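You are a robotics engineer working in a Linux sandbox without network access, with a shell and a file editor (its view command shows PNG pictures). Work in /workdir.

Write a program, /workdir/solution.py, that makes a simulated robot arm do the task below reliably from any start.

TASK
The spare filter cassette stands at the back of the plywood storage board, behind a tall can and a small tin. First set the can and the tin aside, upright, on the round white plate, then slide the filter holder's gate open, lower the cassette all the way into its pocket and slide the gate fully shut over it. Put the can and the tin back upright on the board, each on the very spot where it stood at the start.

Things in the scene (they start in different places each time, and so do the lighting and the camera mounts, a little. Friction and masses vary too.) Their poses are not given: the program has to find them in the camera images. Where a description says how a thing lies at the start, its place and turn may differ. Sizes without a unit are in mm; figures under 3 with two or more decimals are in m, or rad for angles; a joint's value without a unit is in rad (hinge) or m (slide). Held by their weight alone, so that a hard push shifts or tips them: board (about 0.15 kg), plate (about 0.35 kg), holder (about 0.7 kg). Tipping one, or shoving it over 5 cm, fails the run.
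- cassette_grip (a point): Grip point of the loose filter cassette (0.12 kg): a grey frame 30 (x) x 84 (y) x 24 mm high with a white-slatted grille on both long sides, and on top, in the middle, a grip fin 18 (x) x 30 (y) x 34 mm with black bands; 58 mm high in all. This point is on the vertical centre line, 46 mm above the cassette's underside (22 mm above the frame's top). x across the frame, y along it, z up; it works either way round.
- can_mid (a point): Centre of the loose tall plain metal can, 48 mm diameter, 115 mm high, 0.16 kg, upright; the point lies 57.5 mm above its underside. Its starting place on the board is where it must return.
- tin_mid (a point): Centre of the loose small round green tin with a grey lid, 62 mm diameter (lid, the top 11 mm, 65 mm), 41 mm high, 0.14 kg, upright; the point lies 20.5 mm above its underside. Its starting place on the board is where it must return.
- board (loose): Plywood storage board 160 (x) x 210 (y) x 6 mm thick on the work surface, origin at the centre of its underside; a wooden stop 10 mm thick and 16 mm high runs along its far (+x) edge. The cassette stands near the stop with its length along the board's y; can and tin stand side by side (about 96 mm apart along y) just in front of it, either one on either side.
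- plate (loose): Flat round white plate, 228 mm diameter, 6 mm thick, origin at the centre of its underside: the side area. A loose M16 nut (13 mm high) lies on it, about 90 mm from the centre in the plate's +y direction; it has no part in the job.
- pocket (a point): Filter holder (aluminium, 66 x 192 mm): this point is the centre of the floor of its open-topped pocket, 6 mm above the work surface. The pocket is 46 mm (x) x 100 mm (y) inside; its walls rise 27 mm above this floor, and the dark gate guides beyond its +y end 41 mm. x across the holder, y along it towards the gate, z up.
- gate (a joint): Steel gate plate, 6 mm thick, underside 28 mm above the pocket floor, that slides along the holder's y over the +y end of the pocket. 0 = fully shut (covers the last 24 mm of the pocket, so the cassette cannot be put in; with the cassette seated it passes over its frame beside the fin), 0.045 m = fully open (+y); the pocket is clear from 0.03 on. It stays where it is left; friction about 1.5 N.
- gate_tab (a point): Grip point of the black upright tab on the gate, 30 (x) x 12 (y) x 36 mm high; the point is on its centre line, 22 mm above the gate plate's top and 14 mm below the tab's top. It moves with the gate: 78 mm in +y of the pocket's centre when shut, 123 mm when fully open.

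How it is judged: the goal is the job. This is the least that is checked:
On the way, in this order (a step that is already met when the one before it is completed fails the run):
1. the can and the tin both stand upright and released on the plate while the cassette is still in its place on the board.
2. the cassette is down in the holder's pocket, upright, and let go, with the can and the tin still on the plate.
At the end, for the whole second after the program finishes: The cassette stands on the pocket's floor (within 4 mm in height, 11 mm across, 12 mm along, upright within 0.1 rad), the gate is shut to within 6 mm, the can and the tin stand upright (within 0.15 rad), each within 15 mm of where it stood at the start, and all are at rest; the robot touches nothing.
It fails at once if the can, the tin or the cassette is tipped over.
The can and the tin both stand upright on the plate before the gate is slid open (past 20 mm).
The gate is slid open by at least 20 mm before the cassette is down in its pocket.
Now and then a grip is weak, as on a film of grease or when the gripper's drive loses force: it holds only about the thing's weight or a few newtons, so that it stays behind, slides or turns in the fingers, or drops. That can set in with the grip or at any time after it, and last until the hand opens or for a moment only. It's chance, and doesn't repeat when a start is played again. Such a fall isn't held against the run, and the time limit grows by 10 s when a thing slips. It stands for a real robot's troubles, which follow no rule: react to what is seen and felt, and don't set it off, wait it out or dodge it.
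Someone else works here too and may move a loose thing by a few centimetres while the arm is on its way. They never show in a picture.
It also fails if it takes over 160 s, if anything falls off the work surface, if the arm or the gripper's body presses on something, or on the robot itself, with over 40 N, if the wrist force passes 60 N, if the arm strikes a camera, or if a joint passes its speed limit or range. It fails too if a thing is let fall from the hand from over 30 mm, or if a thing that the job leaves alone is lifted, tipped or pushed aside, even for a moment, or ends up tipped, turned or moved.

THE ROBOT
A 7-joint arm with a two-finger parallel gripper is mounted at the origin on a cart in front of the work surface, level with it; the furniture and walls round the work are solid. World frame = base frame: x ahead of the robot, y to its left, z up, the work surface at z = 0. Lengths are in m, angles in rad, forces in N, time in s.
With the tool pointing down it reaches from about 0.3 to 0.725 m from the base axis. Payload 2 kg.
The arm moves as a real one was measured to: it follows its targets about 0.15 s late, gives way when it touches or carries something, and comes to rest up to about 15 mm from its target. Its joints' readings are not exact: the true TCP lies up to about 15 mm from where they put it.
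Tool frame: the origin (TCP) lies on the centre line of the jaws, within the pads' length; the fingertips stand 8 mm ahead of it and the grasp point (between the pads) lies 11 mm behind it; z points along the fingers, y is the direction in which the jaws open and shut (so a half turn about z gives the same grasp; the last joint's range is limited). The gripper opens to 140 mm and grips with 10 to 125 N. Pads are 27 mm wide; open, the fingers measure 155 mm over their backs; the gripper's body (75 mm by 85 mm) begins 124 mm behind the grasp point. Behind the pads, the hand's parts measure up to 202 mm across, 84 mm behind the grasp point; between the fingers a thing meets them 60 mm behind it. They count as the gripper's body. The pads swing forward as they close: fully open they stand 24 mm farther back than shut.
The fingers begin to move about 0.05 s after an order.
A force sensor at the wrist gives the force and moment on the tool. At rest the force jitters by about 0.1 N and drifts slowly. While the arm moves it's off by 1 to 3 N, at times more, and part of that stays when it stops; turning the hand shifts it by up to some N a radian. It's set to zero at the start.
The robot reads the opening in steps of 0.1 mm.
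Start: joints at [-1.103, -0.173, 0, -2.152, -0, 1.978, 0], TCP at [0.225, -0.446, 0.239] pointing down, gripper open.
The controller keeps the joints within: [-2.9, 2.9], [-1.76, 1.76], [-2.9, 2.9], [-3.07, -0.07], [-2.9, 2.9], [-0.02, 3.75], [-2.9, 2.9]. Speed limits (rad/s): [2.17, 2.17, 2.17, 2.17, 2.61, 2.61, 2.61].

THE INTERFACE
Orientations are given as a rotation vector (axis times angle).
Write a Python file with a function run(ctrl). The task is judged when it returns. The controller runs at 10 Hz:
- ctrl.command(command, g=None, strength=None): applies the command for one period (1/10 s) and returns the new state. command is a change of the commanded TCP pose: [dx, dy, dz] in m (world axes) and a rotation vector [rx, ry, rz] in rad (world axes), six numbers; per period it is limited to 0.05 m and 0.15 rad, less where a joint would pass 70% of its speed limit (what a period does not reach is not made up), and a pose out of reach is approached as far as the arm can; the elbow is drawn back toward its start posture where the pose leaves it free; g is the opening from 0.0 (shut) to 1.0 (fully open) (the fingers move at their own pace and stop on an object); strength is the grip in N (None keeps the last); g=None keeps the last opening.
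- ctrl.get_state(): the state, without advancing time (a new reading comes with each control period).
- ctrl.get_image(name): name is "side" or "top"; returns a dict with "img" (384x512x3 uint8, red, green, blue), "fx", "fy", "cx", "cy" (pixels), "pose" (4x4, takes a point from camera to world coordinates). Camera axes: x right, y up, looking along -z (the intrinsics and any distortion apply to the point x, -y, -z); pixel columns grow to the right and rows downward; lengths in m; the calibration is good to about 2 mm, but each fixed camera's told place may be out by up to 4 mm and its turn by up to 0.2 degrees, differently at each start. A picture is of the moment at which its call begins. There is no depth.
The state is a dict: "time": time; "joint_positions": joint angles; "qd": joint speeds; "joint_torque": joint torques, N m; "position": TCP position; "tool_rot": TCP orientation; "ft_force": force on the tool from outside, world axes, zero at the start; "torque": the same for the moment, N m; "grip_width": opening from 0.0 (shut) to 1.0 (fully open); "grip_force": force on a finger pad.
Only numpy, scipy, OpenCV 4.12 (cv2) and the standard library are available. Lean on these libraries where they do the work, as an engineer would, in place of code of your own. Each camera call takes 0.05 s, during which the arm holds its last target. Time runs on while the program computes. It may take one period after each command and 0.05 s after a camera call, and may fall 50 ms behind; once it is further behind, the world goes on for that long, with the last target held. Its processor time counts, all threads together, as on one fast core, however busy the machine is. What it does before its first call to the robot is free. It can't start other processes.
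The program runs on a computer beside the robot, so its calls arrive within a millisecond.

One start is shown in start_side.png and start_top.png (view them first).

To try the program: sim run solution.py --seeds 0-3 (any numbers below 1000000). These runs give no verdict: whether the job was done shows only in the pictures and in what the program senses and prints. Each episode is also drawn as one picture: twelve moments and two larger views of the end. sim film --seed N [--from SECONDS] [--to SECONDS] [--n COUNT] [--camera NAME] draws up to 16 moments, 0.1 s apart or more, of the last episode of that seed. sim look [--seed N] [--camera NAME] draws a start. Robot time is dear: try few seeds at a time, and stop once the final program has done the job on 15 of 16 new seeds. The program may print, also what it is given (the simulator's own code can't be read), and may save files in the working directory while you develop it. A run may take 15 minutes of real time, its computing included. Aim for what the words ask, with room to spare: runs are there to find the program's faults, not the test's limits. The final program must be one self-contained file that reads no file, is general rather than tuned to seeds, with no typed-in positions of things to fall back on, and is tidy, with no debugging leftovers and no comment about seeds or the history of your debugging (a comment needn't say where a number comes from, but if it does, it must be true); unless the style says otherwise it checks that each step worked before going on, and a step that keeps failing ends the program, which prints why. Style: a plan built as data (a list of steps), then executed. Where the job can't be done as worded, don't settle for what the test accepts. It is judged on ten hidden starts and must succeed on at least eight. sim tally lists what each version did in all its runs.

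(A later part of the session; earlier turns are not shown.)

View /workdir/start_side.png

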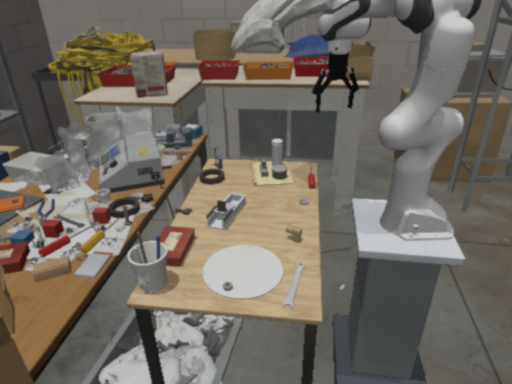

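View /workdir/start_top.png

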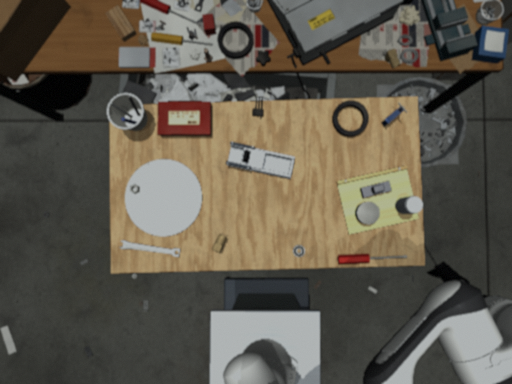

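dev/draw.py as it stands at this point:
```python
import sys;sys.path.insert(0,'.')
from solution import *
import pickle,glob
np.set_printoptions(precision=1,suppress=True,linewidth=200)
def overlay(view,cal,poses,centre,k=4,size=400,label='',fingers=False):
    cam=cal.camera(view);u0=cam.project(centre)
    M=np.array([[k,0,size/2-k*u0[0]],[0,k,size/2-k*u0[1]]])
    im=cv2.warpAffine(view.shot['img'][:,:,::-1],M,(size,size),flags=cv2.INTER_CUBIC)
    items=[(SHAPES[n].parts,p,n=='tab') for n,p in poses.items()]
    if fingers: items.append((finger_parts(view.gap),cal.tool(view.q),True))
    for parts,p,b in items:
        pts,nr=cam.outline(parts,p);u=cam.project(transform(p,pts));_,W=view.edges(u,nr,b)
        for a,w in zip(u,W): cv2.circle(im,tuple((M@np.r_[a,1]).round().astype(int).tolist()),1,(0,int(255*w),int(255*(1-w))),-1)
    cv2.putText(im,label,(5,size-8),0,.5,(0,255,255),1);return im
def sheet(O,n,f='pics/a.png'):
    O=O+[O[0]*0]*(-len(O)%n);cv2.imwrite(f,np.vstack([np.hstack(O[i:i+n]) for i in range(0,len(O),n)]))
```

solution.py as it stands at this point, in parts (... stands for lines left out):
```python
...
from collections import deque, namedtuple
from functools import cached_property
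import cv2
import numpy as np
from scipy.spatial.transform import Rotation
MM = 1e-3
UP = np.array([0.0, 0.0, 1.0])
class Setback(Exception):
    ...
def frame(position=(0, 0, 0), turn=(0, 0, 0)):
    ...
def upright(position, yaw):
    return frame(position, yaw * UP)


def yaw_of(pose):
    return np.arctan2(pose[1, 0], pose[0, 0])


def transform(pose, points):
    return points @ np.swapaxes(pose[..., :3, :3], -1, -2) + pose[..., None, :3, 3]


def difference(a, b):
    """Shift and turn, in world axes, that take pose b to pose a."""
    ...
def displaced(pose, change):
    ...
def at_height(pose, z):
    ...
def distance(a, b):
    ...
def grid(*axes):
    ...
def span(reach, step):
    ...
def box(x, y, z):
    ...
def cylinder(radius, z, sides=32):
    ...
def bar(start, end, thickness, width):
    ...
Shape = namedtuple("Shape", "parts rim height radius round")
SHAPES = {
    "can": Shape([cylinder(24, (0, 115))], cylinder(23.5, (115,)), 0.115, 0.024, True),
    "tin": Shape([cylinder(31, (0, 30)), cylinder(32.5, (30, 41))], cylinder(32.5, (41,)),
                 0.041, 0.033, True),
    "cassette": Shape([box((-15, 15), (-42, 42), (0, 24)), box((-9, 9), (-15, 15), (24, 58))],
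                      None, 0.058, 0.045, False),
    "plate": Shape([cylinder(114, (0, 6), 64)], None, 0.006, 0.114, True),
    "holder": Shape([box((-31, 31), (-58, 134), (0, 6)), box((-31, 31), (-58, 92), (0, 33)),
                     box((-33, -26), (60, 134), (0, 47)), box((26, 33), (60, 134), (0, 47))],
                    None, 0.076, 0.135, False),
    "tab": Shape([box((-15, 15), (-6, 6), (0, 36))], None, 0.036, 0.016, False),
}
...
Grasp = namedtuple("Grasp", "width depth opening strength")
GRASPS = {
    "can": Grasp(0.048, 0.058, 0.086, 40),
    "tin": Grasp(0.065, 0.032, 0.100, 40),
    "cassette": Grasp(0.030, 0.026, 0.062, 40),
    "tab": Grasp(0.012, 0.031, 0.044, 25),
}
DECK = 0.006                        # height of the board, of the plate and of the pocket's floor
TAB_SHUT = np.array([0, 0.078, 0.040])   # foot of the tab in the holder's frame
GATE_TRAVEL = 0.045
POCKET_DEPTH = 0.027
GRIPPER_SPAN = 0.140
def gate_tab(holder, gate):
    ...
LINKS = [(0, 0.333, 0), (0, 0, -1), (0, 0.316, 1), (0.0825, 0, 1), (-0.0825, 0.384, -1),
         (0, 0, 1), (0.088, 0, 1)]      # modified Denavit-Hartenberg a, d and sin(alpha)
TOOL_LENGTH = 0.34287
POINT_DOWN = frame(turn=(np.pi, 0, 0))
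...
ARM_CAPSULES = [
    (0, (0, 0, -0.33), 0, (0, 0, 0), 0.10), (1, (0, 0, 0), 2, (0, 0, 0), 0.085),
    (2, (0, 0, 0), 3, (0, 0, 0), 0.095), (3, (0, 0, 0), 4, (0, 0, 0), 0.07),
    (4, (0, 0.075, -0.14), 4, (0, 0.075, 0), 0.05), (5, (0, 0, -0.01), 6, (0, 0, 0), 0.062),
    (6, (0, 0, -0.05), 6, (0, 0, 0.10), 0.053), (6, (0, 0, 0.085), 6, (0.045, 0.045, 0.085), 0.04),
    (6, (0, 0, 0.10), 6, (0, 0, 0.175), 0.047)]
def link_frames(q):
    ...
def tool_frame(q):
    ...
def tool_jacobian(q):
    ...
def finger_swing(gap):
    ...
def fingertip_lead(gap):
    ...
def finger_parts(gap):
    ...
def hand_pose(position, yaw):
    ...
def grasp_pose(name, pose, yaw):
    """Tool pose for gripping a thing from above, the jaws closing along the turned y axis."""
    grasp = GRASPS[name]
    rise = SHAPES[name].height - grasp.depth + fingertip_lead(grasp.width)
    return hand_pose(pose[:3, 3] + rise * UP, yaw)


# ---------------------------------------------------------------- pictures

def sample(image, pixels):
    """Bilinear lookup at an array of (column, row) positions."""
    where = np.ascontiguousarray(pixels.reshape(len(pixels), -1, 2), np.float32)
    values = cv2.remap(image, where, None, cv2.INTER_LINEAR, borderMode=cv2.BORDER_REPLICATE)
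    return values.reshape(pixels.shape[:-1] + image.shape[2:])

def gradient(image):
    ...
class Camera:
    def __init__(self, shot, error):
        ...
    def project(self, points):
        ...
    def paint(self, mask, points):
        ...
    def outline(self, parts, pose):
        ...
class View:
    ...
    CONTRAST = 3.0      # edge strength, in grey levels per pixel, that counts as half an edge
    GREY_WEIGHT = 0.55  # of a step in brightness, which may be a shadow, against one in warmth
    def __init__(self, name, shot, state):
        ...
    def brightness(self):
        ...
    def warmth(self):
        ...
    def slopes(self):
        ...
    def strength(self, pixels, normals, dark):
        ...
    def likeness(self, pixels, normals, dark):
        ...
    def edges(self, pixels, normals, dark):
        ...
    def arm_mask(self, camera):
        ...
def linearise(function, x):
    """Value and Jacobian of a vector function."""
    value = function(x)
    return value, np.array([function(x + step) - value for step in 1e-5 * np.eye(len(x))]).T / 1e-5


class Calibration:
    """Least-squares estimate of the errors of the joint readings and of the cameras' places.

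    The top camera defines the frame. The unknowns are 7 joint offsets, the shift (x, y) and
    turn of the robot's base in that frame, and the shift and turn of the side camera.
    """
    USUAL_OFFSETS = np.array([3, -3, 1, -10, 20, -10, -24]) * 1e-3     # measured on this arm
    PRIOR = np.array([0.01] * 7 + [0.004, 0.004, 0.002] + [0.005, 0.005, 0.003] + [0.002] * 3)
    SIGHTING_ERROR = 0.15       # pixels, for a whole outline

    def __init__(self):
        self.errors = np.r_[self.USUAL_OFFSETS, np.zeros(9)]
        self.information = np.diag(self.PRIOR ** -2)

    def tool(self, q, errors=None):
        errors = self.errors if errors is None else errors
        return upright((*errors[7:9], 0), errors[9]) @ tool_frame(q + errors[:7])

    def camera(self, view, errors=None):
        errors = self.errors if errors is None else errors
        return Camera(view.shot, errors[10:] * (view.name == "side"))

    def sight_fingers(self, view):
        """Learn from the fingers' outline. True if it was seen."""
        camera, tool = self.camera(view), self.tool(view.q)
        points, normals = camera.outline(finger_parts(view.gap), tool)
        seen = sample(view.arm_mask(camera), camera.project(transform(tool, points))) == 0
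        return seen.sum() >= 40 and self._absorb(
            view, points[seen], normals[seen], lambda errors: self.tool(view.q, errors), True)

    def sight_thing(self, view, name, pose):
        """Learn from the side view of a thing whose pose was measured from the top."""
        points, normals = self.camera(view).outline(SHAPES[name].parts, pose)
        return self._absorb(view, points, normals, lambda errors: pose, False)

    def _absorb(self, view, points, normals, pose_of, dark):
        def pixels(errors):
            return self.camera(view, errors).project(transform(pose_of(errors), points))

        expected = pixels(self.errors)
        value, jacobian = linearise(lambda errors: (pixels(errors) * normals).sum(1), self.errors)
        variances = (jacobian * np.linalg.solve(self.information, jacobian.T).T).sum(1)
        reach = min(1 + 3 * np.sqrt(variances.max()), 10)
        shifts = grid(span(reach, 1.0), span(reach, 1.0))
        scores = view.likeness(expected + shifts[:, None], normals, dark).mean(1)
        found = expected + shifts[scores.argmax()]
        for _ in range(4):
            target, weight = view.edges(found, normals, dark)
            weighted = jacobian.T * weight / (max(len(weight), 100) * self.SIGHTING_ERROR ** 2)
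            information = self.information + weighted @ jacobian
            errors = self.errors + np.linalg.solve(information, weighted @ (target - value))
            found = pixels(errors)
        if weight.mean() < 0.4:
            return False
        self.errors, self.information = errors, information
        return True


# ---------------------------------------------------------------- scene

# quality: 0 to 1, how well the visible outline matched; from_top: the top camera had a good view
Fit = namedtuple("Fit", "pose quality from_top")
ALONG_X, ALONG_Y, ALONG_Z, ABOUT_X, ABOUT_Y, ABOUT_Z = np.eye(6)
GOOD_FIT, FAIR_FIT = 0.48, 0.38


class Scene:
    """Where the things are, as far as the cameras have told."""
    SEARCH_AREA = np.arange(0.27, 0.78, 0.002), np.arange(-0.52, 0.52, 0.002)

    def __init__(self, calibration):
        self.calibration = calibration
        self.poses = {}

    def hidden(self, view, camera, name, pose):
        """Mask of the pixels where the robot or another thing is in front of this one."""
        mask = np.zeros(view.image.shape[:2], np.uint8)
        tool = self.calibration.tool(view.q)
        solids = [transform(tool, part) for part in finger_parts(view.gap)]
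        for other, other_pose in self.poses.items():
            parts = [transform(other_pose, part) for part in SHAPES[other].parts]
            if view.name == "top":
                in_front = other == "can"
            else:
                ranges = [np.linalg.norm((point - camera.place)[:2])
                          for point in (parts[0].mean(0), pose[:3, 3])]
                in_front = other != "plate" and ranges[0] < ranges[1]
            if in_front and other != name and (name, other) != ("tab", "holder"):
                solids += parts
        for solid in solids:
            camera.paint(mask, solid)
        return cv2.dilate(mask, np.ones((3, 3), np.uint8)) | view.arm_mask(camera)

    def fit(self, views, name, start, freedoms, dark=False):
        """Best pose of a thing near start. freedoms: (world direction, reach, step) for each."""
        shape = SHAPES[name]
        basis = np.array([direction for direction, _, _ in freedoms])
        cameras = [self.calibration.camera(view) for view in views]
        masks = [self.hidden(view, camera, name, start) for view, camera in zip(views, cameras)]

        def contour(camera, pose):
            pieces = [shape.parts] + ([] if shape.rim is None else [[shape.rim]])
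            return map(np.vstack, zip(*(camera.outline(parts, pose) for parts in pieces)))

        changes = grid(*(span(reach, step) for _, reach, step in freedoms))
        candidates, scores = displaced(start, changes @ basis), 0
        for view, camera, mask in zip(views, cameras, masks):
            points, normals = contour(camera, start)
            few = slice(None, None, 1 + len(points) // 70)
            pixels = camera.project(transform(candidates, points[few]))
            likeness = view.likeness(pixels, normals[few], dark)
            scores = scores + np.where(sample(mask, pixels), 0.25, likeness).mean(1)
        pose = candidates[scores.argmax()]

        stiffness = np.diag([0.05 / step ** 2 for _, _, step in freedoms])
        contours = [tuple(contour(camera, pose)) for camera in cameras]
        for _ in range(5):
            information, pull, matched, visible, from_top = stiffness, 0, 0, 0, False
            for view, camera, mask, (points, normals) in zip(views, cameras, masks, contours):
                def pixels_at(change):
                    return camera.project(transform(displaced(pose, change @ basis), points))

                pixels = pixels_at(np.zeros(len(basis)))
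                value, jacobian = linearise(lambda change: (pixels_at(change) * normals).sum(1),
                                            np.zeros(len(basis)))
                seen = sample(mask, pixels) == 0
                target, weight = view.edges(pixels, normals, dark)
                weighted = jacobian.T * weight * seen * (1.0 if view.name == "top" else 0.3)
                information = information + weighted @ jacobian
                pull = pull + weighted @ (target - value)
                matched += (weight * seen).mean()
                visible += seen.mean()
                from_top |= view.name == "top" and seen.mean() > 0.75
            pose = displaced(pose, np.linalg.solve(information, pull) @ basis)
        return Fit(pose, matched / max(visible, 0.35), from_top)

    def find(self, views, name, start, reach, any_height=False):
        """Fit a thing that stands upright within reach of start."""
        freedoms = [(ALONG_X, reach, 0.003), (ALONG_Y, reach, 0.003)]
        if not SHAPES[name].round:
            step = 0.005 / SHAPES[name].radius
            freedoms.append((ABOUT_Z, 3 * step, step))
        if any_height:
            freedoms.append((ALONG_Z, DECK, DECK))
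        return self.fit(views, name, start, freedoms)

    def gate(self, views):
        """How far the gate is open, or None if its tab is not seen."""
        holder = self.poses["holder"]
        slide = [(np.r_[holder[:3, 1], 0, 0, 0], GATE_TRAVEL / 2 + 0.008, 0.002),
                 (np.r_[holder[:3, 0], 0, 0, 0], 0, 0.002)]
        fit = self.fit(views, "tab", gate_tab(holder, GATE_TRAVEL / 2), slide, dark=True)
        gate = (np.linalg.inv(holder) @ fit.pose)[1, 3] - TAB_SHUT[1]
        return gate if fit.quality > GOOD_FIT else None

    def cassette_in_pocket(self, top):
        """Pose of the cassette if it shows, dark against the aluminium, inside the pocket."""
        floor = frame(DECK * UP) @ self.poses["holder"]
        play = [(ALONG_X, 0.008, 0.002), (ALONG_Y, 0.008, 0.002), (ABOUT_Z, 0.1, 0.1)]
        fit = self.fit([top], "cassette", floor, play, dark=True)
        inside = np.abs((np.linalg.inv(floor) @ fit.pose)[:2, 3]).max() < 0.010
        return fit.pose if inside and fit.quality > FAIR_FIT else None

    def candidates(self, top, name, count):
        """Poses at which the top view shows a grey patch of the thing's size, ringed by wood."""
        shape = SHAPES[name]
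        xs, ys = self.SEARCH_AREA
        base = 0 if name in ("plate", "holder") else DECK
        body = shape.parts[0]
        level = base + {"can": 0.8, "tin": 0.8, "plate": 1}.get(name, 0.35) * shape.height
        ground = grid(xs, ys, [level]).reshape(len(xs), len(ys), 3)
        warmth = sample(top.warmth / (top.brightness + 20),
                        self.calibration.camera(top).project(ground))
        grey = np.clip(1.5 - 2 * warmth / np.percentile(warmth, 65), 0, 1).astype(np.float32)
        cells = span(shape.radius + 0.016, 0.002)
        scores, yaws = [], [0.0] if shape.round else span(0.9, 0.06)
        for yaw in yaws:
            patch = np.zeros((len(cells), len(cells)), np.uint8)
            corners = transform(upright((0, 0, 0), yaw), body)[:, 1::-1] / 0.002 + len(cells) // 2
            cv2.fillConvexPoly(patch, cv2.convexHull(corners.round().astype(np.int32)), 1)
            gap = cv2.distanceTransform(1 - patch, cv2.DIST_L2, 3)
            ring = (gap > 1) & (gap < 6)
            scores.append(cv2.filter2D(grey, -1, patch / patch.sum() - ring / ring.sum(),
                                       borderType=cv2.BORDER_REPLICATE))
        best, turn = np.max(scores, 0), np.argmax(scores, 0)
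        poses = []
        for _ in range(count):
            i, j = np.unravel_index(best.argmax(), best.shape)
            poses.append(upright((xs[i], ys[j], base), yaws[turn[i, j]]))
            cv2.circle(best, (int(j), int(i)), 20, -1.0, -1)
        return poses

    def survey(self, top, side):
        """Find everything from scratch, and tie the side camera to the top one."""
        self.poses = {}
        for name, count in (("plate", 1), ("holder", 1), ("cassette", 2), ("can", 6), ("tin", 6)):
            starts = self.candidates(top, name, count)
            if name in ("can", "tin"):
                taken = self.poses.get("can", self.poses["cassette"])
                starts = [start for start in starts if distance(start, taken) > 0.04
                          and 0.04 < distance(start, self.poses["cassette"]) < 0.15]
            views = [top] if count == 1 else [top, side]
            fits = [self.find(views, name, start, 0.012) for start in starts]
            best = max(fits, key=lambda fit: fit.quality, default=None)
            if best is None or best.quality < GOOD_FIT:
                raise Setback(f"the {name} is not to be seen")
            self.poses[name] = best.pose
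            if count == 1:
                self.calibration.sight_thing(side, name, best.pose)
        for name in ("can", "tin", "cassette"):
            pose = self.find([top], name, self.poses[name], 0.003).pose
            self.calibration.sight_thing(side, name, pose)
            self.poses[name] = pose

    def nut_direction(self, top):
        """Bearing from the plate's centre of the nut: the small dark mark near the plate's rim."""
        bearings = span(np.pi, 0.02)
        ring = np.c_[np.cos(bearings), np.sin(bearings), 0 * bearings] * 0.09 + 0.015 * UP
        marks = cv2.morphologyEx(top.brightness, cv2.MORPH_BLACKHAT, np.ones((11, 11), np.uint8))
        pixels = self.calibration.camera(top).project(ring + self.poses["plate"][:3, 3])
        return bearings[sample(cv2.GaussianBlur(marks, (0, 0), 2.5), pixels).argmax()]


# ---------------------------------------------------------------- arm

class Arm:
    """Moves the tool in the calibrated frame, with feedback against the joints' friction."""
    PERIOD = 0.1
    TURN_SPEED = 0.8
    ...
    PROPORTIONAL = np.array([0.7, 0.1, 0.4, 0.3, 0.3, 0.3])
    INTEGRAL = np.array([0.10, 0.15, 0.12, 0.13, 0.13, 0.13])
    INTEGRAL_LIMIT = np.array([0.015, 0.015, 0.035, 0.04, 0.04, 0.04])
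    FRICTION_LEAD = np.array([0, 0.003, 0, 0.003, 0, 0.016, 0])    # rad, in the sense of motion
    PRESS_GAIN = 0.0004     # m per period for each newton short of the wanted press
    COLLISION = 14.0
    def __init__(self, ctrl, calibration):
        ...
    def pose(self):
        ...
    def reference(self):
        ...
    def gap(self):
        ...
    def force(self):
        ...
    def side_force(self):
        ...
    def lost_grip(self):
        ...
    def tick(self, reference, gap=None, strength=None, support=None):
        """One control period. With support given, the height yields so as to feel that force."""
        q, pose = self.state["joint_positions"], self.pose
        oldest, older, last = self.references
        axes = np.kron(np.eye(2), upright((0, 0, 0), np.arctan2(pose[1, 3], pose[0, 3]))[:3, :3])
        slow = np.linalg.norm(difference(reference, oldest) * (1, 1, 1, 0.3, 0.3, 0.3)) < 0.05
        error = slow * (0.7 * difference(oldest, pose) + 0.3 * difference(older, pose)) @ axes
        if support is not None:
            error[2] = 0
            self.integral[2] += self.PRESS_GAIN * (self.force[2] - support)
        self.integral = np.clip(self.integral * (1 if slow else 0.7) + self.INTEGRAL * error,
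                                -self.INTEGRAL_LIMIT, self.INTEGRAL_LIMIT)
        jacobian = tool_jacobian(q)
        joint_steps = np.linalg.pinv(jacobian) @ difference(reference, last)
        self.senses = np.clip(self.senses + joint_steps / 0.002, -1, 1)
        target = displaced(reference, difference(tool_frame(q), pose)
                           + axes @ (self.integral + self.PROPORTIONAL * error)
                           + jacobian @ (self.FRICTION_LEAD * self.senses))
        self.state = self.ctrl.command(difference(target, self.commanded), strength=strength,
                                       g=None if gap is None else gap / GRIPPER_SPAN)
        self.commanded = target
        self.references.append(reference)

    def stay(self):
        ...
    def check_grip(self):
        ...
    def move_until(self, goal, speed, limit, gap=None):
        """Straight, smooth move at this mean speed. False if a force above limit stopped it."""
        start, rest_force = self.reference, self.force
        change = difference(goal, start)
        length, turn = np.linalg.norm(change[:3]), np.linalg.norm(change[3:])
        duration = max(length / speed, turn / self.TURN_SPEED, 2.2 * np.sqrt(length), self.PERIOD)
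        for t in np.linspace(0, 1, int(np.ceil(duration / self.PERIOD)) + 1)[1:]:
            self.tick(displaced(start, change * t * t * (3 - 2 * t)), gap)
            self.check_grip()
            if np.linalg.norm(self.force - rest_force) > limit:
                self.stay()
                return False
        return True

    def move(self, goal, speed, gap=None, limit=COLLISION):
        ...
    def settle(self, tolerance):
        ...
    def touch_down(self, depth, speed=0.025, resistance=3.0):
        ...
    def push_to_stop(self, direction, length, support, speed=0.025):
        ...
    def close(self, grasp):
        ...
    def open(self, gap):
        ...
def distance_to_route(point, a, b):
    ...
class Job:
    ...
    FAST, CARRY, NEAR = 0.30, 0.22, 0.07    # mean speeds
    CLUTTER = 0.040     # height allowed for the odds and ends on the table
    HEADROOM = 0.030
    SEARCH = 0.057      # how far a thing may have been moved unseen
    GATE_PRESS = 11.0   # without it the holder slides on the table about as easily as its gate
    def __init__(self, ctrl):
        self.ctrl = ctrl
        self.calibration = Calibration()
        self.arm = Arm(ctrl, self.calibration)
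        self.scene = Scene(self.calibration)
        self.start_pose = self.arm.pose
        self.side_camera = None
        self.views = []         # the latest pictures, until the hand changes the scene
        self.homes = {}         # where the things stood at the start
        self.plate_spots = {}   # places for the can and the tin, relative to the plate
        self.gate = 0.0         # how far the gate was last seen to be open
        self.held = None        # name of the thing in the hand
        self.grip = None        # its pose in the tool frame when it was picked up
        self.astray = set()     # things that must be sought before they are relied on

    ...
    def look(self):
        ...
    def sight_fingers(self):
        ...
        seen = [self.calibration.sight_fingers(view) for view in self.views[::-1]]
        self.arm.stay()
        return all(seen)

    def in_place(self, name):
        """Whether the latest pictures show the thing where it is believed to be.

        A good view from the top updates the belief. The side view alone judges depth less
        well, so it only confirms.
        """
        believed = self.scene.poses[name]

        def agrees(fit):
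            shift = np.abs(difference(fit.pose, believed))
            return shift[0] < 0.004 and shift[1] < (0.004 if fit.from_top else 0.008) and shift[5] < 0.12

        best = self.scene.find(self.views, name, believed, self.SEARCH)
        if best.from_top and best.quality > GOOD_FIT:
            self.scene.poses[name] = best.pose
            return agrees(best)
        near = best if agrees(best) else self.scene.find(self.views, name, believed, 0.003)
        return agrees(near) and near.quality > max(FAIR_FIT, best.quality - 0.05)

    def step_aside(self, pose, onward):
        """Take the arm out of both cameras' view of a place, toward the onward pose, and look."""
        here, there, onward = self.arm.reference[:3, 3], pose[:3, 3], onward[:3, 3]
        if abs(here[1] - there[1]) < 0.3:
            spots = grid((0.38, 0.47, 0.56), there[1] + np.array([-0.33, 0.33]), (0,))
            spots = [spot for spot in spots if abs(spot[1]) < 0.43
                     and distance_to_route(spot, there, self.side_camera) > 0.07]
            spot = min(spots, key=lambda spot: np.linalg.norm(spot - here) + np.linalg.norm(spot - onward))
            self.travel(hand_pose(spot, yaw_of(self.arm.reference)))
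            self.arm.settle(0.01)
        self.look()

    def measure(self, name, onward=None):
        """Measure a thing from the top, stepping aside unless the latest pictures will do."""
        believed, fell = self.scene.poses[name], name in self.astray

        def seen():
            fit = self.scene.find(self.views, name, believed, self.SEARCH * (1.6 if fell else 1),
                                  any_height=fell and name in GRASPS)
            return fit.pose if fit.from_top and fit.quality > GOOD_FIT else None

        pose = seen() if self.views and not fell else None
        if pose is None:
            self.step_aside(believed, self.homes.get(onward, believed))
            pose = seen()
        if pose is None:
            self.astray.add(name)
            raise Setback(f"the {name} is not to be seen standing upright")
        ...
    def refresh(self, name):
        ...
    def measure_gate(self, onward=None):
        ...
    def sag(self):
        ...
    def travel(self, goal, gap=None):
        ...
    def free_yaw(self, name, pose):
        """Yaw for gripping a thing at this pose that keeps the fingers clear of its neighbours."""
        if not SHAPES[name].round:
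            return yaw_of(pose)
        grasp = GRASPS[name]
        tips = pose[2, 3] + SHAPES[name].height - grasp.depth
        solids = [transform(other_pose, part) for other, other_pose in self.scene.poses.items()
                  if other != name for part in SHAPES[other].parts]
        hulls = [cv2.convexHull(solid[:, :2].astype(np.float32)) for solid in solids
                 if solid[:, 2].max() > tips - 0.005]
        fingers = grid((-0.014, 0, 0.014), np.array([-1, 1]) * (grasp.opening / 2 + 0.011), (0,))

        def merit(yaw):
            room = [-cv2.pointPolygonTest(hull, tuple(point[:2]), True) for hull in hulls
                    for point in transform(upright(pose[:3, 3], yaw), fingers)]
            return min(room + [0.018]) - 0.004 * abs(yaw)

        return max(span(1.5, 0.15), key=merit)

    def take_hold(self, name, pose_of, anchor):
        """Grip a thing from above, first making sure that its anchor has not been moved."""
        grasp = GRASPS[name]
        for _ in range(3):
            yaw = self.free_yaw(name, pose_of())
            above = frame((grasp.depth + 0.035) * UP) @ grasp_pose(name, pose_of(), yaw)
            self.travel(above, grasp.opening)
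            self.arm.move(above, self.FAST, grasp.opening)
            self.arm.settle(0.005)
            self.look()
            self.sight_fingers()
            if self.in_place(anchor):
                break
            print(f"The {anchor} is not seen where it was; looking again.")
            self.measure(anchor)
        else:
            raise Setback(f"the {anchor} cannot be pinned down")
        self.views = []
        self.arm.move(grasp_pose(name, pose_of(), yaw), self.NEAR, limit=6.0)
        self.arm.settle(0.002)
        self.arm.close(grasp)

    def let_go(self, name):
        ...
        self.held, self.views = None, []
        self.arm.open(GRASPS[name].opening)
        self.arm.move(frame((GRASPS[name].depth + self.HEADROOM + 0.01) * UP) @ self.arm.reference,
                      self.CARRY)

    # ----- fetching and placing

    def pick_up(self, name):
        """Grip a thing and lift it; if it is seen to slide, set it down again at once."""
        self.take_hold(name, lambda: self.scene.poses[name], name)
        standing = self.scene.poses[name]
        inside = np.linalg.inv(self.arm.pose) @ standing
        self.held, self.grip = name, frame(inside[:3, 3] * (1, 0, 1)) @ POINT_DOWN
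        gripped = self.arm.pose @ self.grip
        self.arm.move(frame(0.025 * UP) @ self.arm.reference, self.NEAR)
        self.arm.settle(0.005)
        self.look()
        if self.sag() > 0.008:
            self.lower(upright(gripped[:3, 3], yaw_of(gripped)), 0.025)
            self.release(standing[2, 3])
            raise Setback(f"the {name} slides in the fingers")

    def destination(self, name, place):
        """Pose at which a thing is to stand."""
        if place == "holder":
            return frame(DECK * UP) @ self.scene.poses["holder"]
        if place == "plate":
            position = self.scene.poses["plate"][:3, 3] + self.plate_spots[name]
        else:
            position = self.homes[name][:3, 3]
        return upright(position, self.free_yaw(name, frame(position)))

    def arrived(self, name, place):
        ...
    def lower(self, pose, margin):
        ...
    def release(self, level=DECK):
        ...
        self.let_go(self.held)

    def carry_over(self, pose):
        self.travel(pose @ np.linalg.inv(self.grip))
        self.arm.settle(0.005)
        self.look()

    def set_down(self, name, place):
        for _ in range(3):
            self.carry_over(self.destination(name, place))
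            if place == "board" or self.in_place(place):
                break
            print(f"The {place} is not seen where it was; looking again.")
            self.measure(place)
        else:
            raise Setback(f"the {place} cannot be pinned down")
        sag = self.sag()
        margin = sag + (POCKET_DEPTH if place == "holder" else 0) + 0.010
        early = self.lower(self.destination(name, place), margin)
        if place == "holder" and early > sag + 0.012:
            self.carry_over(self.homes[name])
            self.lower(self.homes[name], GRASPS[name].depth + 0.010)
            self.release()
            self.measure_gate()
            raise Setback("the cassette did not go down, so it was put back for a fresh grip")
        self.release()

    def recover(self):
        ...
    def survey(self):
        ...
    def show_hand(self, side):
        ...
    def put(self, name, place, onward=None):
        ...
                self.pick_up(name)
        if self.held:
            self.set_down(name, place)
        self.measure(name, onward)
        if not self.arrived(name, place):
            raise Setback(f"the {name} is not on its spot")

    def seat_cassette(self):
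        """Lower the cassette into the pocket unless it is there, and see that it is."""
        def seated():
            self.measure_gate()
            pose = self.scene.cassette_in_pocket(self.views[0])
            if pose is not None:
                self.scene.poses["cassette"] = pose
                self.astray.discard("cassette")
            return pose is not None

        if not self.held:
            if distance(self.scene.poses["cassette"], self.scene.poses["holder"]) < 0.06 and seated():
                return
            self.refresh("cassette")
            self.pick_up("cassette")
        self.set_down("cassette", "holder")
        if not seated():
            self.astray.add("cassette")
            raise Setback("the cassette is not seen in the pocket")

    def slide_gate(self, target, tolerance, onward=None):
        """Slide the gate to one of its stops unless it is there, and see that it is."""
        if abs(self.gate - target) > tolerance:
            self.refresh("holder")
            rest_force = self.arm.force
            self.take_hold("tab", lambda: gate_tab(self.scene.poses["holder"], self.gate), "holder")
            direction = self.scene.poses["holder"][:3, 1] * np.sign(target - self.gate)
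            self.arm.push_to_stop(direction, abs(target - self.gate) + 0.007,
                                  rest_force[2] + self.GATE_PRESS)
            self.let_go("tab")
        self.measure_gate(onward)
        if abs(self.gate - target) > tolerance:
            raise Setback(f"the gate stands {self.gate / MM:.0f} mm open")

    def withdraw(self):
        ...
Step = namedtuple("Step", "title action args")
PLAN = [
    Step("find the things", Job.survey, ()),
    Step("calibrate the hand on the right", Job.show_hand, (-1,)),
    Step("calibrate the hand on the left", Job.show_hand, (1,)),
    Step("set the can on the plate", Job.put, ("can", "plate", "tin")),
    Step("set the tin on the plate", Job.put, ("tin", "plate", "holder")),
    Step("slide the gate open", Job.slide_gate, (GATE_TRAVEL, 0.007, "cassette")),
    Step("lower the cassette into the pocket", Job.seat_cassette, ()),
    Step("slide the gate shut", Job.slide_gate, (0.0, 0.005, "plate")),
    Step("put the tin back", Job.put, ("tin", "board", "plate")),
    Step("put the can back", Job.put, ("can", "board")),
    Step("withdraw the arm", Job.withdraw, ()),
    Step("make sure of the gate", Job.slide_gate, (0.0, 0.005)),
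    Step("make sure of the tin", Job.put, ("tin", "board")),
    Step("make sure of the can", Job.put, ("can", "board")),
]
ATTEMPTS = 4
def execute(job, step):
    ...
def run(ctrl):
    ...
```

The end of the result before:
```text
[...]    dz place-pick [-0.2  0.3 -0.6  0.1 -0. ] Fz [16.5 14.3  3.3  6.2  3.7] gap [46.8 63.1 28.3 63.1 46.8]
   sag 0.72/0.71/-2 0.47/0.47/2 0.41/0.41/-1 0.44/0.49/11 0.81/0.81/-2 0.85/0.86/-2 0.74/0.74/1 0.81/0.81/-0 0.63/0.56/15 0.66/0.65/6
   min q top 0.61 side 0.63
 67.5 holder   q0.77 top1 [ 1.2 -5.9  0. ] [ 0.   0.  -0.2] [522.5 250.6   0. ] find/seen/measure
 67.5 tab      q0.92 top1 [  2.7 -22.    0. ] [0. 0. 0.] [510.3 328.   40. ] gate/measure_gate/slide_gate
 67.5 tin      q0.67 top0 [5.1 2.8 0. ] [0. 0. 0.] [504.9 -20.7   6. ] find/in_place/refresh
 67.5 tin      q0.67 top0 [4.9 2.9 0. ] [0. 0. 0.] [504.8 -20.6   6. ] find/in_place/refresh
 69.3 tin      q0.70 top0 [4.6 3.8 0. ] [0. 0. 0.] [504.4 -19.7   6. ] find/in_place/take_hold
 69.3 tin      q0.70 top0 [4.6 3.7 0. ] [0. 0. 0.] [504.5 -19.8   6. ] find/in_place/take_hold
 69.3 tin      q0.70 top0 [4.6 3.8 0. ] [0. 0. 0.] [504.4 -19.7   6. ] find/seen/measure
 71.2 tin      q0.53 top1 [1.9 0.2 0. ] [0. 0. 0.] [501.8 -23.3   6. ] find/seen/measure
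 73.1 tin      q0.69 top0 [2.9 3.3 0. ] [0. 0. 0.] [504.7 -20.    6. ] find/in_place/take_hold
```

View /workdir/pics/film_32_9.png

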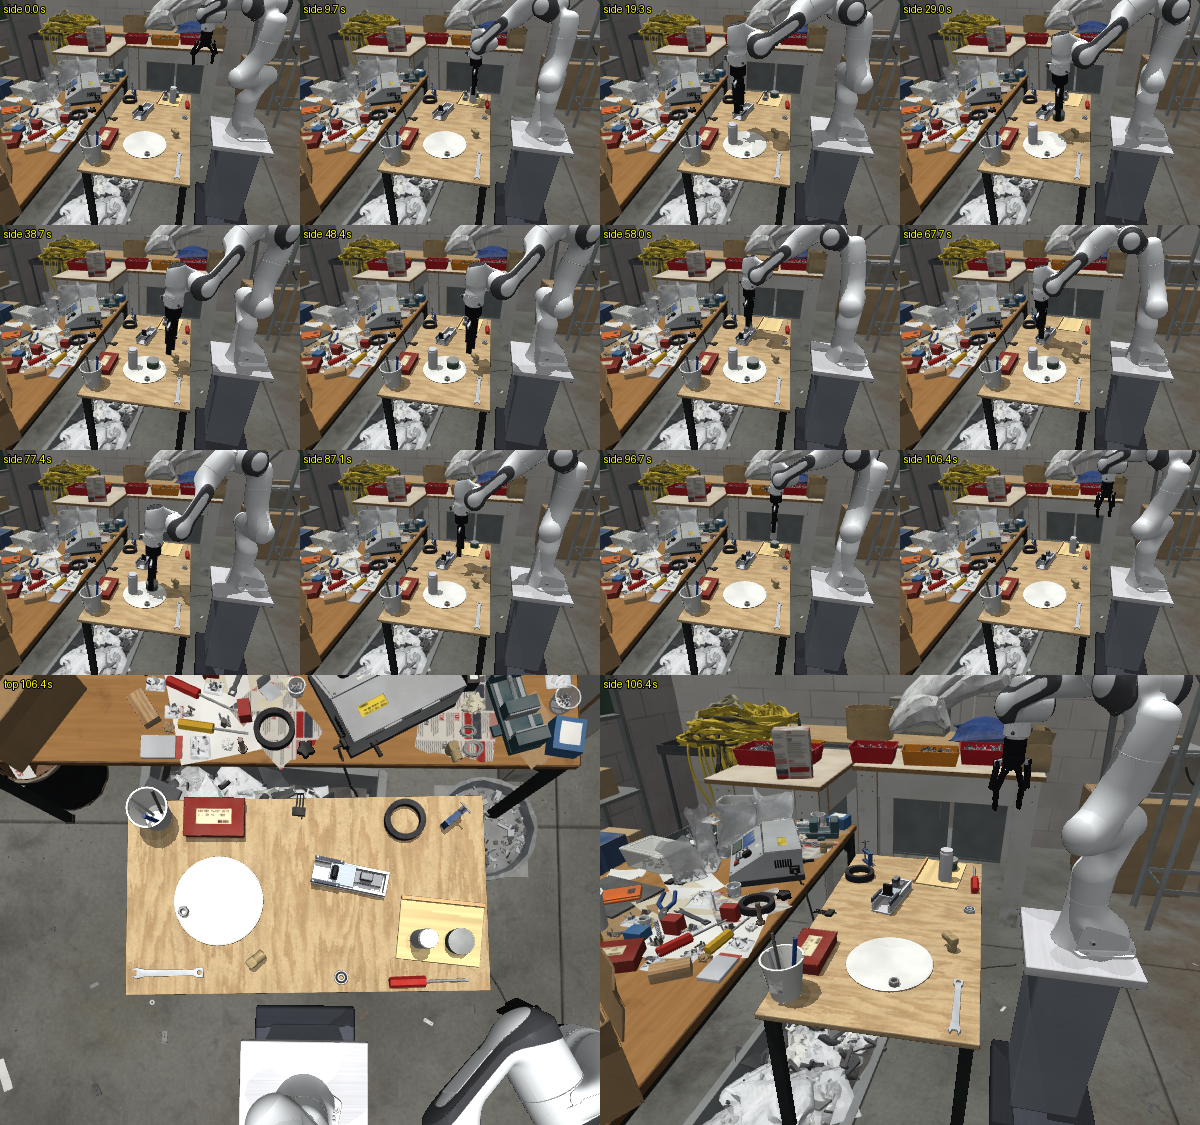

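```bash
cd /workdir; cat > dev/t12.py <<'E'
import sys;sys.path.insert(0,'dev')
from draw import *
O=[]
def add(d,f,vi,k=6):
    cal=Calibration();cal.errors=f['err'];v=View(*d['shots'][f['views'][vi]])
    O.append(overlay(v,cal,{f['name']:f['fit'][0]},f['fit'][0][:3,3]+[0,0,.03],k=k,size=400,label='%.1f %.2f'%(f['t'],f['fit'][1])))
for k in('d6fdb2','122836','4a7d31','e06492'):
    d=pickle.load(open(f'data/run_{k}.pkl','rb'));add(d,[f for f in d['fits'] if f['who'][0]=='cassette_in_pocket'][-1],0)
d=pickle.load(open(f'data/run_d6fdb2.pkl','rb'))
for f in d['fits']:
    if f['who'][2]=='take_hold' and f['fit'][1]<.5: add(d,f,1)
d=pickle.load(open(f'data/run_4a7d31.pkl','rb'))
for f in d['fits']:
    if f['name']=='tin' and f['fit'][2] and 25<f['t']<72: add(d,f,0)
sheet(O,4)
# sensitivity of the slide check: pretend the grip was higher than it is
for k in('4a7d31','5c8368','90043f','d6fdb2','e06492','122836'):
    d=pickle.load(open(f'data/run_{k}.pkl','rb'));o=''
    for f in [f for f in d['fits'] if f['who'][0]=='sag'][::2]:
        if f['who'][1]!='pick_up': continue
        class J(Job):
            def __init__(s): pass
        j=J();j.scene=Scene(Calibration());j.scene.calibration.errors=f['err'];j.scene.poses=f['poses'];j.views=[None,View(*d['shots'][f['views'][0]])];j.held=f['name'];j.grip=np.eye(4)
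        class A: pose=frame(.018*UP)@f['start']
        j.arm=A;o+=' %s %.0f'%(f['name'][:3],j.sag()*1e3)
    print(k,o)
E
python3 dev/t12.py
```

View /workdir/pics/a.png

```text
4a7d31  can 16 tin 18 cas 17 tin 19 can 15
5c8368  can 15 tin 17 cas 16 tin 20 can 40
90043f  can 16 tin 18 cas 19 tin 19 can 19
d6fdb2  can 0 tin 19 cas 0 tin 20 can 15
e06492  can 15 tin 0 cas 16 tin 21 can 16
122836  can 16 tin 0 cas 16 tin 19 can 17
```

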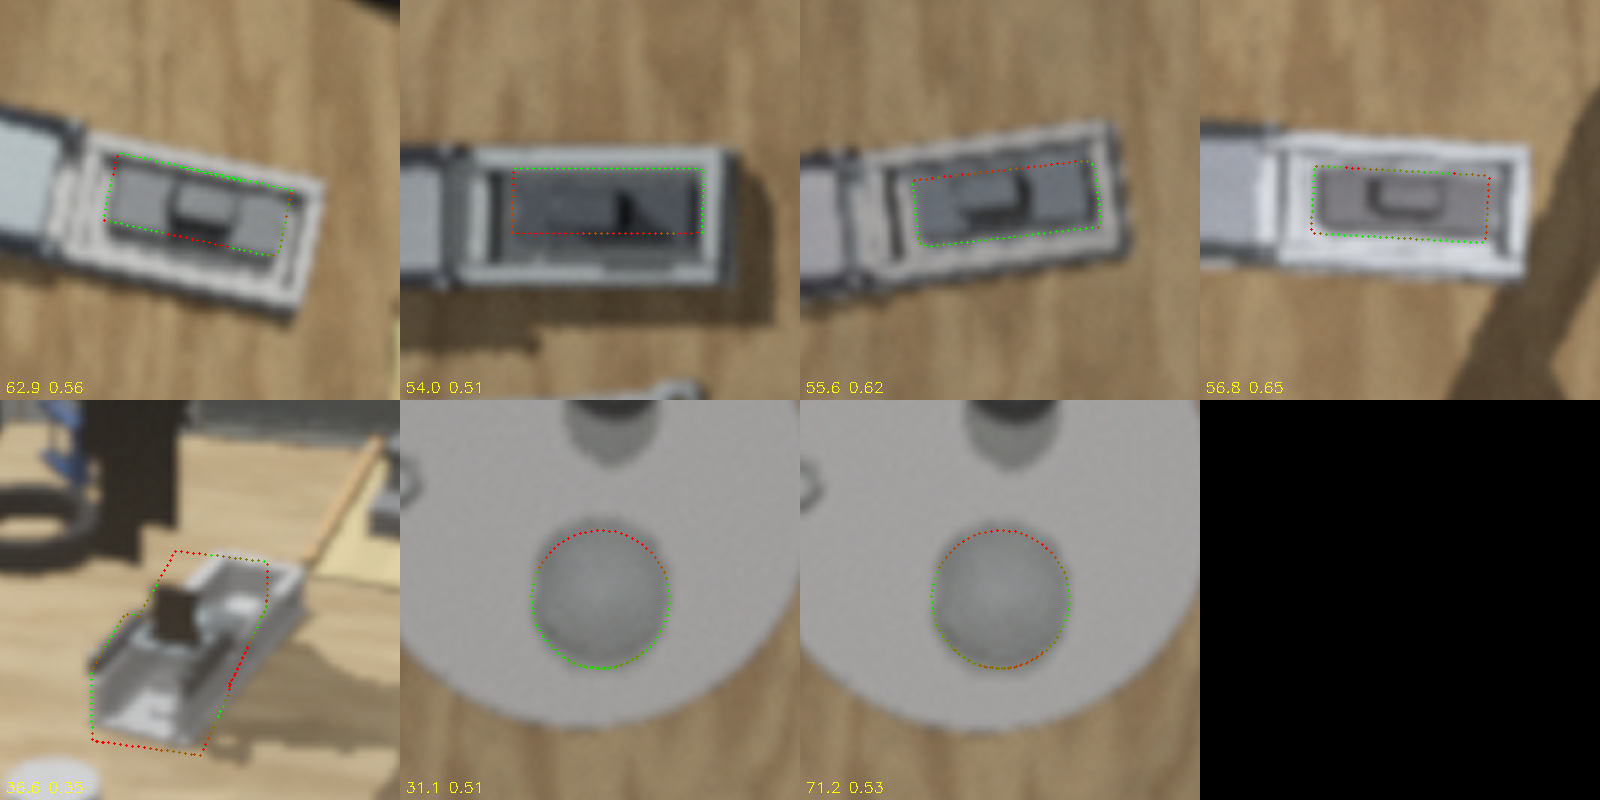

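```bash
cd /workdir; python3 - <<'E'
s=open('solution.py').read()
def rep(a,b,n=1):
    global s
    assert s.count(a)==n,(s.count(a),a); s=s.replace(a,b)
def between(a,b,new):
    global s
    i=s.index(a);j=s.index(b,i);s=s[:i]+new+s[j:]
rep('''        duration = max(length / speed, turn / self.TURN_SPEED, 2.2 * np.sqrt(length), self.PERIOD)
''','''        turn += abs(bearing_of(goal) - bearing_of(start))
        duration = max(length / speed, turn / self.TURN_SPEED, 2.2 * np.sqrt(length), self.PERIOD)
''')
rep("TURN_SPEED = 0.8","TURN_SPEED = 0.9")
rep("np.arctan2(pose[1, 3], pose[0, 3]))[:3, :3])","bearing_of(pose))[:3, :3])")
rep('''def transform(pose''','''def bearing_of(pose):
    """Direction of a pose as seen from the robot's base."""
    return np.arctan2(pose[1, 3], pose[0, 3])


def transform(pose''')
between("        A good view from the top updates","    def step_aside(",'''        A good view from the top updates the belief. The side view alone judges depth less
        well, so it only confirms, and corrects the can and the tin across its line of sight.
        """
        believed = self.scene.poses[name]
        depth = np.append((believed[:3, 3] - self.side_camera)[:2], 0)
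        depth /= np.linalg.norm(depth)
        across = np.cross(UP, depth)
        refine = name in ("can", "tin")

        def agrees(fit):
            shift = difference(fit.pose, believed)
            return (abs(shift[:3] @ across) < (0.007 if refine else 0.004)
                    and abs(shift[:3] @ depth) < 0.008 and abs(shift[5]) < 0.12)

        best = self.scene.find(self.views, name, believed, self.SEARCH)
        if best.from_top and best.quality > GOOD_FIT:
            self.scene.poses[name] = best.pose
            return agrees(best)
        near = best if agrees(best) else self.scene.find(self.views, name, believed, 0.003)
        if not agrees(near) or near.quality < max(FAIR_FIT, best.quality - 0.05):
            return False
        if refine and near.quality > GOOD_FIT:
            self.scene.poses[name] = frame(across * (across @ (near.pose - believed)[:3, 3])) @ believed
        return True

    def approach(self, name, go):
        """Call go(), which moves the hand to a thing and looks, until the thing proves to be there."""
        for _ in range(3):
            go()
            believed = self.scene.poses[name]
            if self.in_place(name):
                return
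            print(f"The {name} is not seen where it was; looking again.")
            self.measure(name)
            if distance(self.scene.poses[name], believed) < 0.004:
                return go()
        raise Setback(f"the {name} cannot be pinned down")

''')
between("        grasp = GRASPS[name]\n        for _ in range(3):","        self.views = []\n        self.arm.move(grasp_pose",'''        grasp = GRASPS[name]

        def hover():
            goal = grasp_pose(name, pose_of(), self.free_yaw(name, pose_of()))
            above = frame((grasp.depth + 0.035) * UP) @ goal
            self.travel(above, grasp.opening)
            self.arm.move(above, self.FAST, grasp.opening)
            self.arm.settle(0.005)
            self.look()
            self.sight_fingers()

        self.approach(anchor, hover)
''')
rep("grasp_pose(name, pose_of(), yaw), self.NEAR","grasp_pose(name, pose_of(), self.free_yaw(name, pose_of())),\n                      self.NEAR")
between("    def pick_up(","    def destination(",'''    def lift(self, name):
        """Grip a thing and lift it a little."""
        self.take_hold(name, lambda: self.scene.poses[name], name)
        inside = np.linalg.inv(self.arm.pose) @ self.scene.poses[name]
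        self.held, self.grip = name, frame(inside[:3, 3] * (1, 0, 1)) @ POINT_DOWN
        self.arm.move(frame(0.025 * UP) @ self.arm.reference, self.NEAR)
        self.arm.settle(0.005)
        self.look()

    def pick_up(self, name):
        """Lift a thing; if it is seen to slide, set it down again and take a fresh grip."""
        self.lift(name)
        if self.sag() > 0.008:
            print(f"The {name} slides in the fingers; gripping it again.")
            level = self.scene.poses[name][2, 3]
            self.lower(at_height(self.arm.reference @ self.grip, level), 0.025)
            self.release(level)
            self.lift(name)

''')
between("    def set_down(","        sag = self.sag()",'''    def set_down(self, name, place):
        if place == "board":
            self.carry_over(self.destination(name, place))
        else:
            self.approach(place, lambda: self.carry_over(self.destination(name, place)))
''')
between("    def seat_cassette(","    def slide_gate(",'''    def seat_cassette(self):
        """Lower the cassette until it is felt on the pocket's floor, unless it has fallen in."""
        poses = self.scene.poses
        if "cassette" in self.astray and distance(poses["cassette"], poses["holder"]) < 0.06:
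            self.measure_gate()
            seated = self.scene.cassette_in_pocket(self.views[0])
            if seated is not None:
                poses["cassette"] = seated
                self.astray.discard("cassette")
                return
        if not self.held:
            self.refresh("cassette")
            self.pick_up("cassette")
        self.set_down("cassette", "holder")
        self.look()

''')
rep("poses = self.scene.poses\n        if \"cassette\"","poses = self.scene.poses\n        if \"cassette\"")
open('solution.py','w').write(s)
E
cat > dev/fault.py <<'E'
import sys,hashlib
sys.path.insert(0,'/workdir/dev');sys.path.insert(0,'/workdir')
import numpy as np, rec, solution as S
# grip number -> fault
PLANS={'b26cec':{1:'stay',3:'stay',4:('drop',22),6:('dropat',.075)},      # seed 12
       '3a3775':{1:('drop',28),3:'slide'},                                # seed 13
       '95ddfc':{2:('drop',25),4:'slide',5:'stay'}}                       # seed 14
base=rec.Rec.command
def command(s,u,g=None,strength=None):
    j=s.job
    if not hasattr(s,'n'): s.n=0;s.was=None;s.k=0;s.z0=0;s.fired=False
    if j.held and not s.was: s.n+=1;s.k=0;s.z0=j.arm.pose[2,3];s.fired=False
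    s.was=j.held;s.k+=1
    if j.held:
        f=PLANS[hashlib.md5(np.asarray(s.shots[0][1]["pose"]).tobytes()).hexdigest()[:6]].get(s.n);G=S.GRASPS[j.held];loose=(G.width+.003)/.14;rise=j.arm.pose[2,3]-s.z0
        if f:
            if s.k==1: print('   inject',f,j.held)
            g=0.
            if f=='stay':
                s.fired|=rise>G.depth+.002
                if not s.fired: g=loose
            elif f=='slide':
                s.fired|=rise>.008
                if not s.fired: g=loose
            elif f[0]=='drop' and f[1]<=s.k<f[1]+3: g=loose
            elif f[0]=='dropat' and s.k>30 and rise<f[1] and not s.fired: s.fired=s.k
            if f[0]=='dropat' and s.fired and s.k<s.fired+3: g=loose
    return base(s,u,g,strength)
rec.Rec.command=command
run=rec.run
E
time sim run dev/fault.py --seeds 12-14 | grep -v -e 'done: find' -e 'done: calib' -e 'done: make' -e 'done: with'
```

```text
seed 12: ran (129.17 s, 4.07 s of it while the program computed)
  peaks (forces smoothed over 0.04 s; joint_speed as a share of its limit): {'wrist_N': 13.43, 'joint_speed': 0.51}
  printed:
       inject stay can
    The can slides in the fingers; gripping it again.
     27.3 s  done: set the can on the plate
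       inject stay tin
    The tin slides in the fingers; gripping it again.
       inject ('drop', 22) tin
     41.2 s  setback (set the tin on the plate): it slipped from the fingers
     58.1 s  done: set the tin on the plate
     67.6 s  done: slide the gate open
    The cassette is not seen where it was; looking again.
       inject ('dropat', 0.075) cassette
     81.3 s  setback (lower the cassette into the pocket): it slipped from the fingers
     84.6 s  done: lower the cassette into the pocket
     95.0 s  done: slide the gate shut
    109.7 s  done: put the tin back
    124.2 s  done: put the can back
    The job is done.
    rec b26cec
seed 13: ran (20.97 s, 2.07 s of it while the program computed)
  peaks (forces smoothed over 0.04 s; joint_speed as a share of its limit): {'wrist_N': 8.34, 'joint_speed': 0.51}; upsets: ['holder was moved 32 mm at 4.0 s']
  printed:
       inject ('drop', 28) can
     14.9 s  setback (set the can on the plate): it slipped from the fingers
     17.7 s  setback (set the can on the plate): the can is not to be seen standing upright
     18.4 s  setback (set the can on the plate): the can is not to be seen standing upright
     19.2 s  setback (set the can on the plate): the can is not to be seen standing upright
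    Stopping: could not set the can on the plate in 4 attempts; last, the can is not to be seen standing upright.
    rec 3a3775
seed 14: ran (73.03 s, 3.13 s of it while the program computed)
  peaks (forces smoothed over 0.04 s; joint_speed as a share of its limit): {'wrist_N': 11.91, 'joint_speed': 0.48}
  printed:
     19.6 s  done: set the can on the plate
       inject ('drop', 25) tin
     26.7 s  setback (set the tin on the plate): it slipped from the fingers
     44.6 s  done: set the tin on the plate
     52.7 s  done: slide the gate open
       inject slide cassette
    The cassette slides in the fingers; gripping it again.
    The cassette is not seen where it was; looking again.
       inject stay cassette
     68.1 s  setback (lower the cassette into the pocket): it slipped from the fingers
    Traceback (most recent call last):
      File "/workdir/dev/rec.py", line 21, in run
        try: S.run(r)
             ~~~~~^^^
      File "/workdir/solution.py", line 1121, in run
        if all(execute(job, step) for step in PLAN):
           ~~~^^^^^^^^^^^^^^^^^^^^^^^^^^^^^^^^^^^^^
      File "/workdir/solution.py", line 1121, in <genexpr>
        if all(execute(job, step) for step in PLAN):
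               ~~~~~~~^^^^^^^^^^^
      File "/workdir/solution.py", line 1109, in execute
        step.action(job, *step.args)
        ~~~~~~~~~~~^^^^^^^^^^^^^^^^^
      File "/workdir/solution.py", line 1054, in seat_cassette
        self.refresh("cassette")
        ~~~~~~~~~~~~^^^^^^^^^^^^
      File "/workdir/solution.py", line 831, in refresh
        self.measure(name)
        ~~~~~~~~~~~~^^^^^^
      File "/workdir/solution.py", line 821, in measure
        pose = seen()
      File "/workdir/solution.py", line 814, in seen
        fit = self.scene.find(self.views, name, believed, self.SEARCH * (1.6 if fell else 1),
      File "/workdir/solution.py", line 476, in find
        return self.fit(views, name, start, freedoms)
               ~~~~~~~~^^^^^^^^^^^^^^^^^^^^^^^^^^^^^^
      File "/workdir/dev/rec.py", line 18, in f2
        o=fit(self,views,name,start,fr,**k)
      File "/workdir/solution.py", line 442, in fit
        likeness = view.likeness(pixels, normals[few], dark)
      File "/workdir/solution.py", line 300, in likeness
        strength = self.strength(pixels, normals, dark)
      File "/workdir/solution.py", line 292, in strength
        slopes = sample(self.slopes, pixels)
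      File "/workdir/solution.py", line 217, in sample
        values = cv2.remap(image, where, None, cv2.INTER_LINEAR, borderMode=cv2.BORDER_REPLICATE)
    cv2.error: OpenCV(4.12.0) /io/opencv/modules/imgproc/src/imgwarp.cpp:1713: error: (-215:Assertion failed) dst.cols < SHRT_MAX && dst.rows < SHRT_MAX && src.cols < SHRT_MAX && src.rows < SHRT_MAX in function 'remap'
    
    rec 95ddfc
seed 12 drawn, picture: /workdir/pics/film_35_12.png
seed 13 drawn, picture: /workdir/pics/film_35_13.png
seed 14 drawn, picture: /workdir/pics/film_35_14.png
3 run

real	5m32.084s
user	0m0.041s
sys	0m0.025s
```

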